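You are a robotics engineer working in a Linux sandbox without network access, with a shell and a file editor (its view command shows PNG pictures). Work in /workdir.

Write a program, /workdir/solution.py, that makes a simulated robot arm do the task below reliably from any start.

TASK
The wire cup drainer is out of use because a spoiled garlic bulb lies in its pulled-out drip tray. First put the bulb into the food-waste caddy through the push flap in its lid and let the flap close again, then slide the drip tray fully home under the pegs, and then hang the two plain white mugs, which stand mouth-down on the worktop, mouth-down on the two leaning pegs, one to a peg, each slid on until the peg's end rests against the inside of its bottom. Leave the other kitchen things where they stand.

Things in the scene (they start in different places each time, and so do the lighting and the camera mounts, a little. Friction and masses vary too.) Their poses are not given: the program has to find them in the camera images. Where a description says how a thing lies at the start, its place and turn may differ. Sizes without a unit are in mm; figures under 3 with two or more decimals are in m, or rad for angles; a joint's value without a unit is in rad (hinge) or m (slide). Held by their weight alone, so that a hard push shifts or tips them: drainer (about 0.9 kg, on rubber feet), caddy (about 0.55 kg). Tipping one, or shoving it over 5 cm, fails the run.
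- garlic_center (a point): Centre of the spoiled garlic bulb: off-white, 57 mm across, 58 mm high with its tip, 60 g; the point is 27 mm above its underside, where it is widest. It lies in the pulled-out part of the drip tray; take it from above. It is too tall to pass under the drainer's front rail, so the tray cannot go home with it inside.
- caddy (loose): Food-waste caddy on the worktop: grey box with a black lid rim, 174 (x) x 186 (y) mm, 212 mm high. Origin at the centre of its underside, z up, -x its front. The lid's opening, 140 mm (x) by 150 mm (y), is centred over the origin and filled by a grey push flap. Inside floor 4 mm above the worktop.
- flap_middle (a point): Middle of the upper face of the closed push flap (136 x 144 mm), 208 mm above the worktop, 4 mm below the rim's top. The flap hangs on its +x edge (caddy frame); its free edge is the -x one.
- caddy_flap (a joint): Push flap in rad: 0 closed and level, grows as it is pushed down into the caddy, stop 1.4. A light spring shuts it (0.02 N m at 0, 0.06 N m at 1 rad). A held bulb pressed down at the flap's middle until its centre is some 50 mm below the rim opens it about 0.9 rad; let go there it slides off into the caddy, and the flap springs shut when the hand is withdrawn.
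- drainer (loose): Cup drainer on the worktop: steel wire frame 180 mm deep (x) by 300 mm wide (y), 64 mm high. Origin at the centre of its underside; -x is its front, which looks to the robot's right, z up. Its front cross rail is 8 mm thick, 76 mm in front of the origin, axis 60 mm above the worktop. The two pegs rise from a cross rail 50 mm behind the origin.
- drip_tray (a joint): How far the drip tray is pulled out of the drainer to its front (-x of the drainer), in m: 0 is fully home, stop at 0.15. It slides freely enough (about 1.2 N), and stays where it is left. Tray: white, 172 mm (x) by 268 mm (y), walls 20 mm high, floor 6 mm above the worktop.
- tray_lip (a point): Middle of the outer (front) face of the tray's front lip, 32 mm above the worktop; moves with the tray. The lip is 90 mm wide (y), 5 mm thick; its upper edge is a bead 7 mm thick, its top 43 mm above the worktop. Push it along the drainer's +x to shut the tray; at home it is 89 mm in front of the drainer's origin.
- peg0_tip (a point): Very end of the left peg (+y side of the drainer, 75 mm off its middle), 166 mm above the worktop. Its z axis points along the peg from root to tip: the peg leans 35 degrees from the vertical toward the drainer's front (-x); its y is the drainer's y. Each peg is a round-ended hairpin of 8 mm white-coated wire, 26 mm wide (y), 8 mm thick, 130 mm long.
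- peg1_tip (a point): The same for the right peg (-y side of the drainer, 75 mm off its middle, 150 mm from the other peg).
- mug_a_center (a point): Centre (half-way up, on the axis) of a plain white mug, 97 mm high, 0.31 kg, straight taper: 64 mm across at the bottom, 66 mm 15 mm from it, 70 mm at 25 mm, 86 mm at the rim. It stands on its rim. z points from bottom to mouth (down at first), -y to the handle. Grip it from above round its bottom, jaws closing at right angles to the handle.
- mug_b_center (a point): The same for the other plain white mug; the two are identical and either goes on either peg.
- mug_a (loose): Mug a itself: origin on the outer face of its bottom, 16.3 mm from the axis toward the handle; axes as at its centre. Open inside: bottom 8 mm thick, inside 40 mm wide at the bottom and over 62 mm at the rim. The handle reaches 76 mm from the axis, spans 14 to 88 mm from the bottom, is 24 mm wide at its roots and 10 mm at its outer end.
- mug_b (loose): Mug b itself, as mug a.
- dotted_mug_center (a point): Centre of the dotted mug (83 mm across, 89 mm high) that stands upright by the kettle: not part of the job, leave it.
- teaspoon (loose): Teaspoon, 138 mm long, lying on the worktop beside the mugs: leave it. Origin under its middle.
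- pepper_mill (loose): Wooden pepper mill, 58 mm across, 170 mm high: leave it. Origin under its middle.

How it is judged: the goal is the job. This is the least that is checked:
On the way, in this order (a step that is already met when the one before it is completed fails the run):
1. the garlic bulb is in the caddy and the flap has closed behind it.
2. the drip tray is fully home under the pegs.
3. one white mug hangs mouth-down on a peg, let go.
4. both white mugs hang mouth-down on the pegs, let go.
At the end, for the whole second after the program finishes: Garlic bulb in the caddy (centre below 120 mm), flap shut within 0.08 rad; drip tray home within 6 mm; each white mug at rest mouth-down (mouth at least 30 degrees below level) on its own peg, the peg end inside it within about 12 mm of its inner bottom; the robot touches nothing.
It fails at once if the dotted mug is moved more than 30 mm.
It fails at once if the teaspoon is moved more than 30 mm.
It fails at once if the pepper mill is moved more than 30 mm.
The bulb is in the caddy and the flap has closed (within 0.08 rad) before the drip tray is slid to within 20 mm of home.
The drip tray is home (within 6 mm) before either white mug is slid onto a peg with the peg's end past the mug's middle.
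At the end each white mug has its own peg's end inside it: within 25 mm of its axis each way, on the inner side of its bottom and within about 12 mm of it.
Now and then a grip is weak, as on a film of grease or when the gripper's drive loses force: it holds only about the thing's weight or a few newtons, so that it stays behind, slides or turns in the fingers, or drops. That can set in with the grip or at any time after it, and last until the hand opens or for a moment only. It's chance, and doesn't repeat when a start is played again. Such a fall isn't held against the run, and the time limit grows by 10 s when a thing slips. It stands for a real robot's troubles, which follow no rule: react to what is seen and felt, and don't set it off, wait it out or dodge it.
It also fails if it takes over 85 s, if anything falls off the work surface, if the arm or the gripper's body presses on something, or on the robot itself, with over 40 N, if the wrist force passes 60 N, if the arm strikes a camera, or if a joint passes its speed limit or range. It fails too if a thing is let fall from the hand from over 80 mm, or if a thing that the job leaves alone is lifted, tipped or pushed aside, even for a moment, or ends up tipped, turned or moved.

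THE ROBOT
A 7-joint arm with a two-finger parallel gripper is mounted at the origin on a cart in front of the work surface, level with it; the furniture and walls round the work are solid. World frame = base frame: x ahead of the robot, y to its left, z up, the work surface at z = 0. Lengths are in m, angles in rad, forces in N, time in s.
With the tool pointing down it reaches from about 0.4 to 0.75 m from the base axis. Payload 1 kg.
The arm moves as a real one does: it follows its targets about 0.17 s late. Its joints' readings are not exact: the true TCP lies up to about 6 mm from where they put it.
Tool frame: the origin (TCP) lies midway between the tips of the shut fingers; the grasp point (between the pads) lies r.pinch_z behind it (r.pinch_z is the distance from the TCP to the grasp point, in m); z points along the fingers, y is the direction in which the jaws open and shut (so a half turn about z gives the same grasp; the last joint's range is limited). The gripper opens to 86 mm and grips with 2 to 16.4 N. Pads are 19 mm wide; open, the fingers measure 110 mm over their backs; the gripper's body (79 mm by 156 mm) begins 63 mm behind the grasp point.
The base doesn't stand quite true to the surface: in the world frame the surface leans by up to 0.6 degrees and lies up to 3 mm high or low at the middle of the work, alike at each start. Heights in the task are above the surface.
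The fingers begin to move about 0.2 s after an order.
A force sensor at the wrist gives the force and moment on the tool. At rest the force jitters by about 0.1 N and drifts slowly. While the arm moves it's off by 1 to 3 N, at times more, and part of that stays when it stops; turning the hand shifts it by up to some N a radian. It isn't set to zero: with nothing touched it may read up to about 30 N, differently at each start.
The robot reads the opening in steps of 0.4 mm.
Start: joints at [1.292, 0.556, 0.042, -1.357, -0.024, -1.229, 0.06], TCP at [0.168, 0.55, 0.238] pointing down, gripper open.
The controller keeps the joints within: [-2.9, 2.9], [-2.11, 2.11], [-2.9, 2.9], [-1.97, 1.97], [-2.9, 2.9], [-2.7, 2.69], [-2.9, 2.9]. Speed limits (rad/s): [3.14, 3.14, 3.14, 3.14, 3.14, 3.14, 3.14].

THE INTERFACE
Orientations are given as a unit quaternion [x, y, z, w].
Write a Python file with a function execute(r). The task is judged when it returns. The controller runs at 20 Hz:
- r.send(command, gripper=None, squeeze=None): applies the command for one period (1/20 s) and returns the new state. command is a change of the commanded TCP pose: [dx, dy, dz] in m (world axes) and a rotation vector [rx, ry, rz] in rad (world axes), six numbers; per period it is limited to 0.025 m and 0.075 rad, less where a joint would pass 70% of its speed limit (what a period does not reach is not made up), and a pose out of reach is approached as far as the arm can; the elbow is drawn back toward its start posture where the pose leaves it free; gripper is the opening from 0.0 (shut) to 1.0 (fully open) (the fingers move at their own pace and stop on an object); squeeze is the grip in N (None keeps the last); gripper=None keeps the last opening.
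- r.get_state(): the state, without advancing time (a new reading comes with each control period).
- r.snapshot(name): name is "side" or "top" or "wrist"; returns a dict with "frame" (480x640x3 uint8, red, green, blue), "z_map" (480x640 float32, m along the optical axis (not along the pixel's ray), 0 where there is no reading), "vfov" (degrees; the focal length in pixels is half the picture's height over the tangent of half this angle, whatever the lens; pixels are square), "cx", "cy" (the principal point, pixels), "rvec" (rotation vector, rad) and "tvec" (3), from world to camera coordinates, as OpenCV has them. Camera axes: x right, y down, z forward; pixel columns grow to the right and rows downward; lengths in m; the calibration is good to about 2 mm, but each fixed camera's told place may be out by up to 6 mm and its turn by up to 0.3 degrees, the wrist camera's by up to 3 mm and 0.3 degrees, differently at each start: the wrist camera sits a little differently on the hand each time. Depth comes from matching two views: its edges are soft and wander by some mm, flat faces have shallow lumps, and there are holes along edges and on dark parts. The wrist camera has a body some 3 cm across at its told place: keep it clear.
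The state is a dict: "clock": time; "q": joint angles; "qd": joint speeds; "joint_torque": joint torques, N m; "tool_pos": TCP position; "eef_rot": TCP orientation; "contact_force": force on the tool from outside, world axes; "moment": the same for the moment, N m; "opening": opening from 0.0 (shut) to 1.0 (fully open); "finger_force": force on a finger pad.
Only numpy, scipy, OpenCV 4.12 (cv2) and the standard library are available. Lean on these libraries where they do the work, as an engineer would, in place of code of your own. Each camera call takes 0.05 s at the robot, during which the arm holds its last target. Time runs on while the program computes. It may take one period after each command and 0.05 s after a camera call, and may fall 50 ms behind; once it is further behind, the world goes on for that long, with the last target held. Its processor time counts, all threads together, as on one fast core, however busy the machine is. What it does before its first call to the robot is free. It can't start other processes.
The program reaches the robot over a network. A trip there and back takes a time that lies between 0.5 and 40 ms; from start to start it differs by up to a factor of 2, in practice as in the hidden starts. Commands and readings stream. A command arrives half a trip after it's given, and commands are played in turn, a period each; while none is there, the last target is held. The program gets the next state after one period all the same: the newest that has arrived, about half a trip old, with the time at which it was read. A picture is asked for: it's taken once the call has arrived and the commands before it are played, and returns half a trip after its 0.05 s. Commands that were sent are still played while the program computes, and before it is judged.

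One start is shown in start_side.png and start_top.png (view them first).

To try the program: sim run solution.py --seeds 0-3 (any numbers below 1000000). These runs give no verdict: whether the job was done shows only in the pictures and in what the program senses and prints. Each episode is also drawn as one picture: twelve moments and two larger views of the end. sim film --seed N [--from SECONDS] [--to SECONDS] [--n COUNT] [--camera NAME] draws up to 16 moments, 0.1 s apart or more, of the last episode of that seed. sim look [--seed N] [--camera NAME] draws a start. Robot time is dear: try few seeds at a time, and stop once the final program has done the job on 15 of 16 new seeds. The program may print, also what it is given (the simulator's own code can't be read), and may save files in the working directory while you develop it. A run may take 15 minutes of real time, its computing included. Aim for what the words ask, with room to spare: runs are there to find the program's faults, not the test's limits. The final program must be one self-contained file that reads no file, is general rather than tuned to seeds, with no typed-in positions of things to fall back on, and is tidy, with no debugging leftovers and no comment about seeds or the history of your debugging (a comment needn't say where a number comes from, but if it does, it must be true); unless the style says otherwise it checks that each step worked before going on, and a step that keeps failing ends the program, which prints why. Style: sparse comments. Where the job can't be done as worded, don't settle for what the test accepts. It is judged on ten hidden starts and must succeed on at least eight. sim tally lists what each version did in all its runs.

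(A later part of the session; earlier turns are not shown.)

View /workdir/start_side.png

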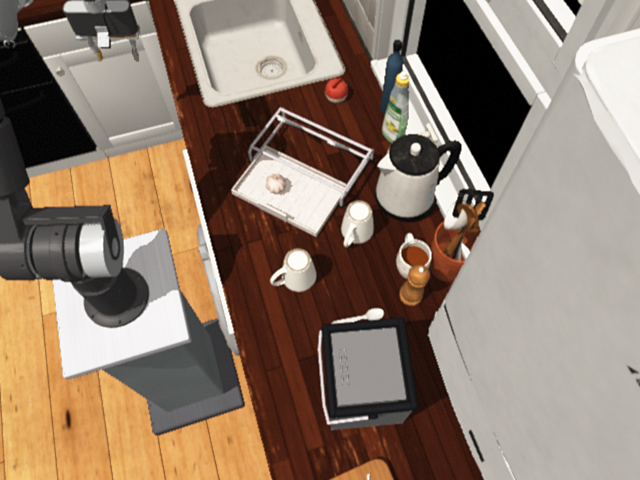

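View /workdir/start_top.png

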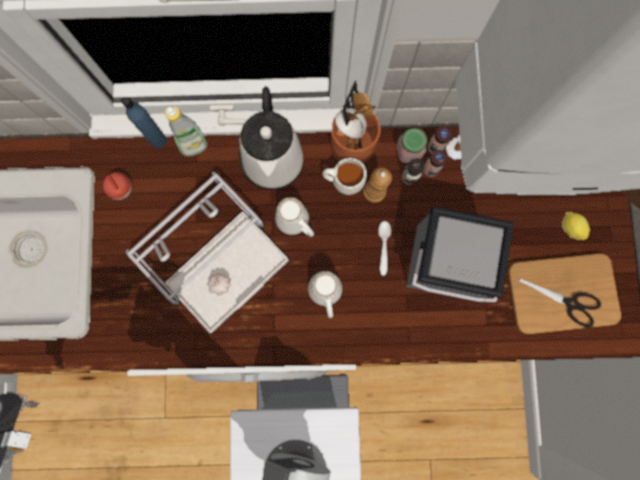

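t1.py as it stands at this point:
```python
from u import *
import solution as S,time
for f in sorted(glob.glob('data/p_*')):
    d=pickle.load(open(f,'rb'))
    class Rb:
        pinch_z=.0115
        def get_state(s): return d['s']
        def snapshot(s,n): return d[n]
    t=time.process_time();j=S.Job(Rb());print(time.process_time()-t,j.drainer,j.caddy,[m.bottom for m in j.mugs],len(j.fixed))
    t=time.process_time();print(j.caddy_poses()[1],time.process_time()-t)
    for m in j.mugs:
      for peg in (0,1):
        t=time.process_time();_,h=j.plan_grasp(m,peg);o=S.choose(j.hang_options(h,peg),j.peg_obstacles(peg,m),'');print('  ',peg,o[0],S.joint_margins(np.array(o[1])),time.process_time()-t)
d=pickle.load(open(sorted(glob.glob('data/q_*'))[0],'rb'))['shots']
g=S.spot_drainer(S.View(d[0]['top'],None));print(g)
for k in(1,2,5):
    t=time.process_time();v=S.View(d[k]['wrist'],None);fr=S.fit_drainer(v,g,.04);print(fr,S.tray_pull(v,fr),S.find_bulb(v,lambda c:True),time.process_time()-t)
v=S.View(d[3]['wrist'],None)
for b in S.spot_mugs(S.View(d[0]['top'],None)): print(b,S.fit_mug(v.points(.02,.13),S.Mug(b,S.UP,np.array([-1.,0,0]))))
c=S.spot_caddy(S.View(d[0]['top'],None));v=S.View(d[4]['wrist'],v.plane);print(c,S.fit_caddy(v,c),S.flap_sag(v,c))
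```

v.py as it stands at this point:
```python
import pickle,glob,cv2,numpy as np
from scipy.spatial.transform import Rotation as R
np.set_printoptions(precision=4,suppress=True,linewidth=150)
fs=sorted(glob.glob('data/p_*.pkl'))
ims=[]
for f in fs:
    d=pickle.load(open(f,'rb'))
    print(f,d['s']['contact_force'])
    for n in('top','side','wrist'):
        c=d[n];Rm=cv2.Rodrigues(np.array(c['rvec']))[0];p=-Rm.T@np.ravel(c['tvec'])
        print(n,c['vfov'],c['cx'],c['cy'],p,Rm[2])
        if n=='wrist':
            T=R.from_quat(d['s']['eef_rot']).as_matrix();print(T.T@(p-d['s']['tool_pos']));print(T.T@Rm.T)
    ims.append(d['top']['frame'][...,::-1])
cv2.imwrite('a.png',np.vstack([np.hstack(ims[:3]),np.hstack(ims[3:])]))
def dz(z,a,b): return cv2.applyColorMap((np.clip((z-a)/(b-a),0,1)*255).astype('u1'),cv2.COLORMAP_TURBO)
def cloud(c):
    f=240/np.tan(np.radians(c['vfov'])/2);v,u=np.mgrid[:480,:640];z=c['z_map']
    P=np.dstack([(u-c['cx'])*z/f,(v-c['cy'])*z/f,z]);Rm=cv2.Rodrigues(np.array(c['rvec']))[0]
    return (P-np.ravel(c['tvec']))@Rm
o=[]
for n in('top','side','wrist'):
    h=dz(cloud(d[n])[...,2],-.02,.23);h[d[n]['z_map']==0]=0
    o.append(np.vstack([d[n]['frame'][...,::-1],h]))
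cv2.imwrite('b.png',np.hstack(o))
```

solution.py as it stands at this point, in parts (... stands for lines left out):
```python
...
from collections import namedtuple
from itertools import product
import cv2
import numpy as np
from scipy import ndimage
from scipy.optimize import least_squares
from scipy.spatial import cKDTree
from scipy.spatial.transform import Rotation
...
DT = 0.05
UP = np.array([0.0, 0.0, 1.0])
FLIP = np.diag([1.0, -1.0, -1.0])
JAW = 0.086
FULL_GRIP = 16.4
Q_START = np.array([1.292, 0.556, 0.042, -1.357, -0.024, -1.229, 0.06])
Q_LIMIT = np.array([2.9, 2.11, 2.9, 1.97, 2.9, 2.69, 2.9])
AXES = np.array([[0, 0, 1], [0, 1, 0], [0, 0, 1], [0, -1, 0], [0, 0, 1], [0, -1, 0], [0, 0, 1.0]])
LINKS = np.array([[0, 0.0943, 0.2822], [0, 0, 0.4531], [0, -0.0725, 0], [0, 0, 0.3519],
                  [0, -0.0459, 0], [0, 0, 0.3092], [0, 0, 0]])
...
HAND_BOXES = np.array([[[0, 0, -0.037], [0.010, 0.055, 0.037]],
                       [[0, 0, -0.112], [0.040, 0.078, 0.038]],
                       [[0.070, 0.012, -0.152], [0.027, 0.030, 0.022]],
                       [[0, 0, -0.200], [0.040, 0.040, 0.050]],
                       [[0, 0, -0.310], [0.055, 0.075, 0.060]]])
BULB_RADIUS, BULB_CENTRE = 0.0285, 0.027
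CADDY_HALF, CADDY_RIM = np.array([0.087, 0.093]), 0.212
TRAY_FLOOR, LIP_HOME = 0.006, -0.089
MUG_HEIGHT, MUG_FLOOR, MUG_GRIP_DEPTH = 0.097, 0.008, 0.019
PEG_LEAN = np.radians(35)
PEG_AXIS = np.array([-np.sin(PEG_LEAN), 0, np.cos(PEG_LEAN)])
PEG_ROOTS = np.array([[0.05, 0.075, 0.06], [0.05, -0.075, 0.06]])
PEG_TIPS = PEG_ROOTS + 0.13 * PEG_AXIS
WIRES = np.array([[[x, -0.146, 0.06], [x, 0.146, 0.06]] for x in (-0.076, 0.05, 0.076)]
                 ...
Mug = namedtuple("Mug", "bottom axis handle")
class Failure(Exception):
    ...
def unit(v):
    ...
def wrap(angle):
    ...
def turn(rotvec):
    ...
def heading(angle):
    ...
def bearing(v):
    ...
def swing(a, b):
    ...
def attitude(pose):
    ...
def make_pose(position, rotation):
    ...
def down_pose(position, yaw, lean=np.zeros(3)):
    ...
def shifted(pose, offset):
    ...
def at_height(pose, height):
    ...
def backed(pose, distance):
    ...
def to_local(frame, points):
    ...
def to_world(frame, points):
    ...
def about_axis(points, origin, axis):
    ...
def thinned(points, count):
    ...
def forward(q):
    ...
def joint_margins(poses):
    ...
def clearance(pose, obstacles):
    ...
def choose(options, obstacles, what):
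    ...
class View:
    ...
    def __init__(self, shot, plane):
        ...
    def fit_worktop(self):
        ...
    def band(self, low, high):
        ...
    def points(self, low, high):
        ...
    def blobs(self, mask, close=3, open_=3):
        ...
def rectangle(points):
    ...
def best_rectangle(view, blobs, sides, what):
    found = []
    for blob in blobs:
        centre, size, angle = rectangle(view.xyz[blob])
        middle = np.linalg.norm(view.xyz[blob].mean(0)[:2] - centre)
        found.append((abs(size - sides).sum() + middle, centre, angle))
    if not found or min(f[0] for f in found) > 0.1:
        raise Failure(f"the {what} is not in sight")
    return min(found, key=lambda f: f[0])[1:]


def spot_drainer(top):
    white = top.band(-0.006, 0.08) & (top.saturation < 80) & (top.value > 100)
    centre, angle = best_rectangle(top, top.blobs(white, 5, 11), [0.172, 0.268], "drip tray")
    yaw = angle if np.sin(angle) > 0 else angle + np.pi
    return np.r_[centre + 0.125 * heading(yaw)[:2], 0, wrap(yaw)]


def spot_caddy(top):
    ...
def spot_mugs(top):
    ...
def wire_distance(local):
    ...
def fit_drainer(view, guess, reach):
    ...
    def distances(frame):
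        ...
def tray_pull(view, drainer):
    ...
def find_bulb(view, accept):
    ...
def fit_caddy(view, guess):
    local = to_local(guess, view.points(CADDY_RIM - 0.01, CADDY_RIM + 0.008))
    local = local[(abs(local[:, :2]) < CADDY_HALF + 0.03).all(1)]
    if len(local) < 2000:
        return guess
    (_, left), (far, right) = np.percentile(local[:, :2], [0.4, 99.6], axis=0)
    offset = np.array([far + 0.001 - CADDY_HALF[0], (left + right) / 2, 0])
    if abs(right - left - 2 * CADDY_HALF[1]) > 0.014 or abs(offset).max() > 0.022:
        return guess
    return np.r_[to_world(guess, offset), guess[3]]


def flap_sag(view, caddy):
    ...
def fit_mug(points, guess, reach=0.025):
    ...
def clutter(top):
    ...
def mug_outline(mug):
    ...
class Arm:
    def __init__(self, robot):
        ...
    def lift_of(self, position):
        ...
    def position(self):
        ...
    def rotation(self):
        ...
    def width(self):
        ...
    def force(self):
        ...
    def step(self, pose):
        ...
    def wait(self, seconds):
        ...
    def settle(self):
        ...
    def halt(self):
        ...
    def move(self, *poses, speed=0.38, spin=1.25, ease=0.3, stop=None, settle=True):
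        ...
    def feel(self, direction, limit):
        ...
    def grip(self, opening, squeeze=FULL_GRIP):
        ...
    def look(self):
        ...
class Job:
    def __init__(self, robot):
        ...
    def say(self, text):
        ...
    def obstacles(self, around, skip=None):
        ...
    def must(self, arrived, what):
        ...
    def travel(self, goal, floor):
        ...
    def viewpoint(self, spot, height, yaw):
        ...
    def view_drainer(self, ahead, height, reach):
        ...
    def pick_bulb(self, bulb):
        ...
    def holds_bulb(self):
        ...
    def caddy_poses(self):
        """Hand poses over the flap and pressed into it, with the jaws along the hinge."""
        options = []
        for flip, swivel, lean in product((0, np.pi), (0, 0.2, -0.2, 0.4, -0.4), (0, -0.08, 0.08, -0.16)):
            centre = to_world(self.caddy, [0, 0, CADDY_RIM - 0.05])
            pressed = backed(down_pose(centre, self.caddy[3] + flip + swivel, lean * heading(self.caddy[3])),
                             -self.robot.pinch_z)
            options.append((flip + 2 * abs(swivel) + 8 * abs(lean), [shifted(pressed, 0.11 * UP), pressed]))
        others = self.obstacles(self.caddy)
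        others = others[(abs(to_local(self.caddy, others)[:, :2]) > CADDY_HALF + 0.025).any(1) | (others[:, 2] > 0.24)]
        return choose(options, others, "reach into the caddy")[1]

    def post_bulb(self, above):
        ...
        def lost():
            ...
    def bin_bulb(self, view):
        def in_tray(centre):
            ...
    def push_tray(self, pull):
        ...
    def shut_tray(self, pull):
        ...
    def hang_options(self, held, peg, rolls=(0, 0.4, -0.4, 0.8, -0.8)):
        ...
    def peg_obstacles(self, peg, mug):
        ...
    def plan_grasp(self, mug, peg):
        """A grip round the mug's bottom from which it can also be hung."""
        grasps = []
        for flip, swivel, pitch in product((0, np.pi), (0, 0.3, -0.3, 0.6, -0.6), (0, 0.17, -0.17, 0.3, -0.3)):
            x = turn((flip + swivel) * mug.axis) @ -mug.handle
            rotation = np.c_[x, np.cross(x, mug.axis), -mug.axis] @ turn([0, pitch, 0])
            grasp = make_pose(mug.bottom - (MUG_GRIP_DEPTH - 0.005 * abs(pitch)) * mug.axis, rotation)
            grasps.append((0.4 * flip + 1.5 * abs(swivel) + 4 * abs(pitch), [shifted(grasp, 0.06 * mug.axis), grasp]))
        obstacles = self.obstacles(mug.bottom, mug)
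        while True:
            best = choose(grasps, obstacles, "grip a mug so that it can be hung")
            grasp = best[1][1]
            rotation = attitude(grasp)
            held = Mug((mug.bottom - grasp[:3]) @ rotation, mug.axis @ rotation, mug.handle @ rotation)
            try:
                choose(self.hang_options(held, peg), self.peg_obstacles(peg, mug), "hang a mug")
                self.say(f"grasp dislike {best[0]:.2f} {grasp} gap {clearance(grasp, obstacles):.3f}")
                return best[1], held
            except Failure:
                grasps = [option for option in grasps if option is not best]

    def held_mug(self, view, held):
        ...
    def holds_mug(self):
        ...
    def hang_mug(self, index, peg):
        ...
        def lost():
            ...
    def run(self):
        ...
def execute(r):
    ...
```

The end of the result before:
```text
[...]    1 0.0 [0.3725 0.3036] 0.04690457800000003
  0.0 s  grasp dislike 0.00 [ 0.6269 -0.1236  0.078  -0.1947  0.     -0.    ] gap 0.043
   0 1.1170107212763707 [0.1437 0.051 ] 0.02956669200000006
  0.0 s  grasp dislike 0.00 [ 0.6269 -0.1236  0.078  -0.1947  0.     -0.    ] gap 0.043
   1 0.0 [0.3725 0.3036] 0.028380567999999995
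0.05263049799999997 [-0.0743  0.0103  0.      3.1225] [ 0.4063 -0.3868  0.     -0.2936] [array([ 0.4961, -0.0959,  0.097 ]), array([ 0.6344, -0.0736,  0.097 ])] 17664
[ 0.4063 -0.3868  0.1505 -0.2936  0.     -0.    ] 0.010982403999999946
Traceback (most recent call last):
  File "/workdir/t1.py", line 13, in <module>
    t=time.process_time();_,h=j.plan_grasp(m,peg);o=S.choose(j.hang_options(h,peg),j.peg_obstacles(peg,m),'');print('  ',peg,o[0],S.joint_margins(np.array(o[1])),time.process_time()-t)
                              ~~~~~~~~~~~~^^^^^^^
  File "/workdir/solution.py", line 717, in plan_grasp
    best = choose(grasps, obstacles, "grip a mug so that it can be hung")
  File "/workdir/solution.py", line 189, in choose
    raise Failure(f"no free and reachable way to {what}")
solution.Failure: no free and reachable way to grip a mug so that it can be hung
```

```bash
cd /workdir; wc -l solution.py; python3 - <<'E'
s=open('solution.py').read()
s=s.replace("white = top.band(-0.006, 0.08) & (top.saturation < 80) & (top.value > 100)","white = top.band(-0.006, 0.08) & (top.saturation < 80) & (top.value > 100) & (top.xyz[..., 0] > 0.25)")
s=s.replace("(0, 0.3, -0.3, 0.6, -0.6), (0, 0.17, -0.17, 0.3, -0.3))","(0, 0.25, -0.25, 0.5, -0.5, 0.75, -0.75, 0.95, -0.95),\n                                           (0, 0.17, -0.17, 0.3, -0.3))")
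open('solution.py','w').write(s)
s=open('t1.py').read()
s=s.replace("    t=time.process_time();print(j.caddy_poses","""    print([S.to_local(j.caddy,m.bottom) for m in j.mugs]);im=np.zeros((400,640,3),'u1');P=j.fixed[np.argsort(j.fixed[:,2])];col=dz(P[:,2][None],0,.3)[0]
    for p,c in zip(P,col): cv2.circle(im,(int((.5-p[1])*600),int((.9-p[0])*600)),2,c.tolist(),-1)
    for m in j.mugs: cv2.circle(im,(int((.5-m.bottom[1])*600),int((.9-m.bottom[0])*600)),26,(255,255,255))
    ims.append(im)
    t=time.process_time();print(j.caddy_poses""").replace("for f in sorted","ims=[]\nfor f in sorted")+"cv2.imwrite('a.png',np.vstack([np.hstack(ims[:3]),np.hstack(ims[3:])]))\n"
open('t1.py','w').write(s)
E
OMP_NUM_THREADS=1 python3 t1.py
```

View /workdir/a.png

```text
799 solution.py
0.057950860999999965 [0.5064 0.2182 0.     1.1744] [ 0.3784 -0.3966  0.     -0.2483] [array([ 0.4109, -0.2256,  0.097 ]), array([ 0.6269, -0.1236,  0.097 ])] 19318
[array([-0.0105,  0.1737,  0.097 ]), array([0.1739, 0.3257, 0.097 ])]
[ 0.3784 -0.3966  0.1505 -0.2483  0.     -0.    ] 0.010597467999999999
  0.0 s  grasp dislike 2.68 [ 0.4109 -0.2256  0.078   1.6894  0.     -0.    ] gap 0.014
   0 1.5170107212763706 [0.1437 0.051 ] 0.06695423
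  0.0 s  grasp dislike 2.68 [ 0.4109 -0.2256  0.078   1.6894  0.     -0.    ] gap 0.014
   1 0.4 [0.3725 0.3036] 0.066249942
  0.0 s  grasp dislike 0.00 [ 0.6269 -0.1236  0.078  -0.1947  0.     -0.    ] gap 0.043
   0 1.1170107212763707 [0.1437 0.051 ] 0.03202359399999999
  0.0 s  grasp dislike 0.00 [ 0.6269 -0.1236  0.078  -0.1947  0.     -0.    ] gap 0.043
   1 0.0 [0.3725 0.3036] 0.02948019199999996
0.053927905 [0.601  0.2836 0.     1.2001] [ 0.4063 -0.3868  0.     -0.2936] [array([ 0.4961, -0.0959,  0.097 ]), array([ 0.6344, -0.0736,  0.097 ])] 17199
[array([0.0018, 0.3044, 0.097 ]), array([0.1276, 0.3658, 0.097 ])]
[ 0.4063 -0.3868  0.1505 -0.2936  0.     -0.    ] 0.010080642000000029
  0.0 s  grasp dislike 0.00 [ 0.4961 -0.0959  0.078  -0.191   0.     -0.    ] gap 0.052
   0 0.0 [0.3074 0.2618] 0.029210650999999976
  0.0 s  grasp dislike 0.00 [ 0.4961 -0.0959  0.078  -0.191   0.     -0.    ] gap 0.052
   1 0.0 [0.7139 0.6671] 0.0306532679999999
  0.0 s  grasp dislike 0.00 [ 0.6344 -0.0736  0.078  -0.1155  0.     -0.    ] gap 0.038
   0 0.0 [0.3074 0.2618] 0.02861121599999994
  0.0 s  grasp dislike 0.00 [ 0.6344 -0.0736  0.078  -0.1155  0.     -0.    ] gap 0.038
   1 0.0 [0.7139 0.6671] 0.029797253000000024
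0.054600017000000056 [0.6324 0.2521 0.     0.6112] [ 0.5186 -0.3928  0.     -0.1598] [array([ 0.4738, -0.0517,  0.097 ]), array([ 0.6291, -0.0623,  0.097 ])] 18435
[array([-0.0985,  0.3296,  0.097 ]), array([0.0566, 0.3439, 0.097 ])]
[ 0.5204 -0.393   0.1506 -0.5598 -0.0255 -0.158 ] 0.02393715899999993
  0.0 s  grasp dislike 0.00 [ 0.4738 -0.0517  0.078  -0.1087  0.     -0.    ] gap 0.076
   0 0.0 [0.2875 0.2973] 0.02930952199999992
  0.0 s  grasp dislike 0.00 [ 0.4738 -0.0517  0.078  -0.1087  0.     -0.    ] gap 0.076
   1 0.0 [0.4285 0.4358] 0.027941304000000056
  0.0 s  grasp dislike 0.00 [ 0.6291 -0.0623  0.078  -0.0986  0.     -0.    ] gap 0.040
   0 0.0 [0.2875 0.2973] 0.027542235999999942
  0.0 s  grasp dislike 0.00 [ 0.6291 -0.0623  0.078  -0.0986  0.     -0.    ] gap 0.040
   1 0.0 [0.4285 0.4358] 0.029125904000000036
0.052537121000000075 [0.6107 0.6609 0.     3.0804] [ 0.414  -0.3768  0.     -0.3231] [array([ 0.6091, -0.1666,  0.097 ]), array([ 0.4433, -0.1374,  0.097 ])] 19331
[array([0.1183, 0.2612, 0.097 ]), array([-0.0483,  0.2363,  0.097 ])]
[ 0.414  -0.3768  0.1505 -0.3231  0.     -0.    ] 0.011144166000000011
Traceback (most recent call last):
  File "/workdir/t1.py", line 18, in <module>
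    t=time.process_time();_,h=j.plan_grasp(m,peg);o=S.choose(j.hang_options(h,peg),j.peg_obstacles(peg,m),'');print('  ',peg,o[0],S.joint_margins(np.array(o[1])),time.process_time()-t)
                              ~~~~~~~~~~~~^^^^^^^
  File "/workdir/solution.py", line 718, in plan_grasp
    best = choose(grasps, obstacles, "grip a mug so that it can be hung")
  File "/workdir/solution.py", line 189, in choose
    raise Failure(f"no free and reachable way to {what}")
solution.Failure: no free and reachable way to grip a mug so that it can be hung
```

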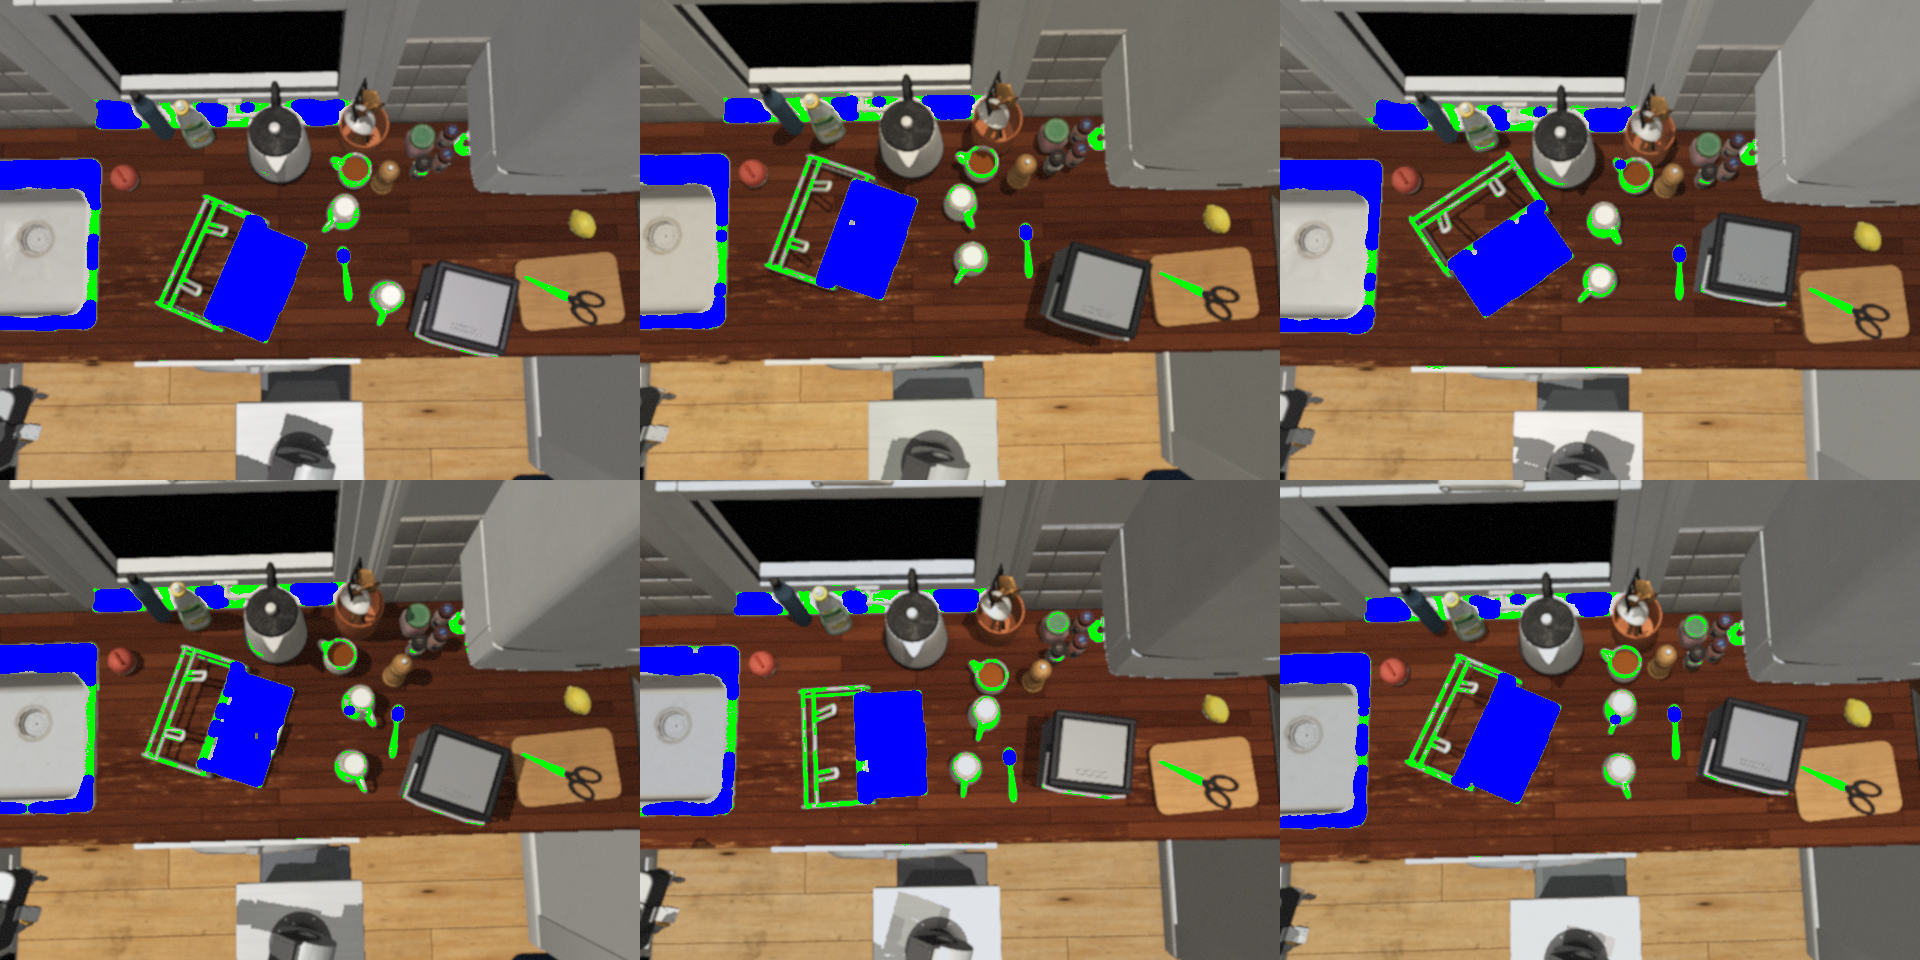

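```bash
cd /workdir; python3 - <<'E'
s=open('solution.py').read()
s=s.replace("""(top.value > 100) & (top.xyz[..., 0] > 0.25)
    centre, angle = best_rectangle(top, top.blobs(white, 5, 11),""","""(top.value > 70) & (top.xyz[..., 0] > 0.25)
    centre, angle = best_rectangle(top, top.blobs(white, 3, 17),""")
s=s.replace("""        centre, size, angle = rectangle(view.xyz[blob])
""","""        if blob[1].min() < 8 or blob[1].max() > 631:
            continue
        centre, size, angle = rectangle(view.xyz[blob])
        print(centre,size)
""")
s=s.replace("(flip + 2 * abs(swivel) + 8 * abs(lean)","(0.5 * flip + 2 * abs(swivel) + 12 * abs(lean)")
s=s.replace("""    (_, left), (far, right) = np.percentile(local[:, :2], [0.4, 99.6], axis=0)
    offset = np.array([far + 0.001 - CADDY_HALF[0], (left + right) / 2, 0])""","""    side = np.sign(to_local(guess, view.eye)[0])
    (_, left), (far, right) = np.percentile(local[:, :2] * [side, 1], [0.4, 99.6], axis=0)
    offset = np.array([side * (far + 0.001 - CADDY_HALF[0]), (left + right) / 2, 0])""")
open('solution.py','w').write(s)
E
OMP_NUM_THREADS=1 python3 t1.py | grep -v "grasp dislike 0.00"; sed -i '/print(centre,size)/d' solution.py
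```

View /workdir/a.png

```text
[0.8962 0.4747] [0.0641 0.125 ]
[ 0.8929 -0.0629] [0.0613 0.1217]
[0.8913 0.2059] [0.0523 0.0784]
[0.4641 0.1001] [0.1868 0.2984]
[0.3669 0.54  ] [0.0544 0.0665]
[ 0.9233 -0.175 ] [0.0233 0.0297]
[0.8889 0.5144] [0.0087 0.0206]
[0.8484 0.3377] [0.0206 0.0313]
[0.7856 0.0377] [0.1193 0.1254]
[ 0.7989 -0.1603] [0.0237 0.0514]
[ 0.3784 -0.3966] [0.1703 0.1772]
0.059554386999999986 [0.513  0.2151 0.     1.1685] [ 0.3784 -0.3966  0.     -0.2483] [array([ 0.4109, -0.2256,  0.097 ]), array([ 0.6269, -0.1236,  0.097 ])] 19318
[array([-0.0105,  0.1737,  0.097 ]), array([0.1739, 0.3257, 0.097 ])]
[ 0.3784 -0.3966  0.1505 -0.2483  0.     -0.    ] 0.010889823999999992
  0.0 s  grasp dislike 2.68 [ 0.4109 -0.2256  0.078   1.6894  0.     -0.    ] gap 0.014
   0 1.5170107212763706 [0.1555 0.0636] 0.06697798800000004
  0.0 s  grasp dislike 2.68 [ 0.4109 -0.2256  0.078   1.6894  0.     -0.    ] gap 0.014
   1 0.4 [0.388  0.3196] 0.06854640999999995
   0 1.1170107212763707 [0.1555 0.0636] 0.029445653000000016
   1 0.0 [0.388  0.3196] 0.028800307999999997
[0.8908 0.4842] [0.0634 0.1347]
[ 0.892 -0.05 ] [0.0608 0.1303]
[0.8961 0.2185] [0.06   0.0654]
[0.5488 0.1685] [0.1876 0.2993]
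[0.3595 0.5597] [0.0542 0.0767]
[ 0.9188 -0.1633] [0.0272 0.0307]
[0.9136 0.4437] [0.0105 0.0258]
[0.8774 0.5331] [0.0064 0.0286]
[0.8459 0.3501] [0.0217 0.0321]
[0.7761 0.0494] [0.1151 0.1213]
[ 0.802  -0.1514] [0.0217 0.0472]
[ 0.4063 -0.3868] [0.163  0.1665]
0.056101742000000066 [0.592  0.2858 0.     1.2185] [ 0.4063 -0.3868  0.     -0.2936] [array([ 0.4961, -0.0959,  0.097 ]), array([ 0.6344, -0.0736,  0.097 ])] 17200
[array([0.0018, 0.3044, 0.097 ]), array([0.1276, 0.3658, 0.097 ])]
[ 0.4063 -0.3868  0.1505 -0.2936  0.     -0.    ] 0.011483271999999989
   0 0.0 [0.2912 0.2425] 0.03532060599999998
   1 0.0 [0.6959 0.6463] 0.03141842100000003
   0 0.0 [0.2912 0.2425] 0.03164400099999998
   1 0.0 [0.6959 0.6463] 0.030449429000000028
[0.9017 0.4656] [0.0638 0.1537]
[ 0.8935 -0.0706] [0.0602 0.1055]
[0.526  0.1855] [0.1866 0.3015]
[0.3698 0.5516] [0.0532 0.0786]
[0.9233 0.509 ] [0.021  0.0266]
[0.9223 0.4332] [0.0158 0.031 ]
[ 0.9215 -0.1709] [0.0108 0.0198]
[0.8946 0.5248] [0.0112 0.024 ]
[ 0.8826 -0.3404] [0.0071 0.0235]
[0.8597 0.3379] [0.0192 0.0265]
[0.7846 0.0377] [0.1194 0.1219]
[0.8349 0.2407] [0.0084 0.0196]
[ 0.8045 -0.1618] [0.0298 0.0379]
[ 0.5186 -0.3928] [0.1684 0.1798]
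0.057571882000000074 [0.6289 0.2565 0.     0.6041] [ 0.5186 -0.3928  0.     -0.1598] [array([ 0.4738, -0.0517,  0.097 ]), array([ 0.6291, -0.0623,  0.097 ])] 18436
[array([-0.0985,  0.3296,  0.097 ]), array([0.0566, 0.3439, 0.097 ])]
[ 0.5186 -0.3928  0.1505 -3.3013  0.     -0.    ] 0.022489376000000005
   0 0.0 [0.2843 0.2947] 0.028527337000000097
   1 0.0 [0.4166 0.4241] 0.028973758999999877
   0 0.0 [0.2843 0.2947] 0.03147866499999985
   1 0.0 [0.4166 0.4241] 0.032716398999999896
[ 0.8996 -0.0593] [0.067  0.1209]
[0.9003 0.4708] [0.0724 0.1366]
[0.9014 0.2095] [0.0626 0.0658]
[0.5612 0.1284] [0.1861 0.2987]
[0.3801 0.5484] [0.0588 0.0793]
[ 0.9321 -0.1698] [0.0234 0.0314]
[0.8955 0.5302] [0.0093 0.0203]
[0.8597 0.3372] [0.0189 0.029 ]
[0.79   0.0436] [0.12   0.1346]
[ 0.814  -0.1552] [0.0274 0.0505]
[ 0.414  -0.3768] [0.1711 0.1837]
0.05879794500000002 [0.6013 0.2468 0.     1.2443] [ 0.414  -0.3768  0.     -0.3231] [array([ 0.6091, -0.1666,  0.097 ]), array([ 0.4433, -0.1374,  0.097 ])] 18885
[array([0.1183, 0.2612, 0.097 ]), array([-0.0483,  0.2363,  0.097 ])]
[ 0.414  -0.3768  0.1505 -0.3231  0.     -0.    ] 0.011963302999999925
   0 0.0 [0.3016 0.2409] 0.0313262700000001
   1 0.0 [0.7375 0.6751] 0.034170086000000044
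   0 0.0 [0.3016 0.2409] 0.030212574999999964
   1 0.0 [0.7375 0.6751] 0.031169036999999955
[0.8979 0.474 ] [0.0621 0.1328]
[ 0.8942 -0.0656] [0.0584 0.1172]
[0.8957 0.2057] [0.0572 0.0659]
[0.5093 0.114 ] [0.1865 0.2937]
[0.3688 0.5493] [0.0545 0.0562]
[ 0.9208 -0.1574] [0.0153 0.0209]
[0.8514 0.3431] [0.0191 0.0302]
[0.7823 0.0395] [0.1189 0.1319]
[ 0.798  -0.1611] [0.0356 0.0394]
[ 0.4652 -0.365 ] [0.1711 0.1718]
0.09011525499999995 [0.503  0.2389 0.     1.6209] [ 0.4652 -0.365   0.     -0.1076] [array([ 0.5836, -0.132 ,  0.097 ]), array([ 0.445 , -0.0802,  0.097 ])] 20342
[array([0.0927, 0.2443, 0.097 ]), array([-0.0506,  0.2809,  0.097 ])]
[ 0.4652 -0.365   0.1505 -0.1076  0.     -0.    ] 0.010865595999999922
   0 0.0 [0.2105 0.0942] 0.031052118999999934
   1 0.0 [0.6608 0.5416] 0.02976120399999993
  0.0 s  grasp dislike 0.68 [ 0.445  -0.0802  0.0789 -0.1784  0.0302  0.1673] gap 0.066
   0 0.0 [0.2441 0.1324] 0.029344650999999944
  0.0 s  grasp dislike 0.68 [ 0.445  -0.0802  0.0789 -0.1784  0.0302  0.1673] gap 0.066
   1 0.0 [0.7   0.585] 0.032396417999999816
[ 0.8879 -0.0635] [0.0645 0.1048]
[0.8907 0.4736] [0.0646 0.1457]
[0.8864 0.1996] [0.0539 0.0656]
[0.5451 0.1564] [0.1869 0.3092]
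[0.3602 0.5506] [0.0478 0.0666]
[0.913  0.5201] [0.0116 0.0208]
[0.9083 0.4377] [0.0092 0.0183]
[0.8825 0.5227] [0.015  0.0304]
[0.8516 0.3384] [0.0262 0.0325]
[0.7787 0.0437] [0.1232 0.1243]
[0.8175 0.2461] [0.021  0.0354]
[ 0.7942 -0.1557] [0.0276 0.0506]
[ 0.4948 -0.4214] [0.1685 0.1808]
0.05671178999999982 [0.5968 0.2702 0.     1.1444] [ 0.4948 -0.4214  0.     -0.2691] [array([ 0.6124, -0.127 ,  0.097 ]), array([ 0.454 , -0.1166,  0.097 ])] 19762
[array([0.0351, 0.3151, 0.097 ]), array([-0.1203,  0.2831,  0.097 ])]
[ 0.4948 -0.4214  0.1505 -3.4107  0.     -0.    ] 0.021828203999999962
   0 0.0 [0.2706 0.2272] 0.02946507300000012
   1 0.0 [0.6507 0.6073] 0.02929008100000008
   0 0.0 [0.2706 0.2272] 0.02844199599999997
   1 0.0 [0.6507 0.6073] 0.03063140200000003
[0.8908 0.4842] [0.0634 0.1347]
[ 0.892 -0.05 ] [0.0608 0.1303]
[0.8961 0.2185] [0.06   0.0654]
[0.5488 0.1685] [0.1876 0.2993]
[0.3595 0.5597] [0.0542 0.0767]
[0.592  0.2858 0.     1.2185]
[ 0.6017  0.27   -0.0003  1.2165] 0.12005232046945977 [0.4933 0.1603 0.0302] 0.077014374
[ 0.6032  0.2698 -0.      1.2155] 0.12097507666102664 [0.4938 0.1605 0.0301] 0.08755801100000027
[ 0.6011  0.2694 -0.001   1.2145] 0.12185426230744575 [0.4921 0.1593 0.03  ] 0.08185618499999991
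[ 0.4961 -0.0959  0.097 ] Mug(bottom=array([ 0.5019, -0.1061,  0.0939]), axis=array([ 0.007 , -0.0051,  1.    ]), handle=array([-0.8116,  0.5842,  0.0087]))
[ 0.6344 -0.0736  0.097 ] Mug(bottom=array([ 0.6426, -0.0833,  0.0937]), axis=array([0.0162, 0.0148, 0.9998]), handle=array([-0.9262, -0.3765,  0.0206]))
[ 0.9188 -0.1633] [0.0272 0.0307]
[0.9136 0.4437] [0.0105 0.0258]
[0.8774 0.5331] [0.0064 0.0286]
[0.8459 0.3501] [0.0217 0.0321]
[0.7761 0.0494] [0.1151 0.1213]
[ 0.802  -0.1514] [0.0217 0.0472]
[ 0.4063 -0.3868] [0.163  0.1665]
[ 0.4063 -0.3868  0.     -0.2936] [ 0.4074 -0.3839  0.     -0.2936] (np.float64(0.0007844136953353842), np.float64(0.0015449703931808556))
```

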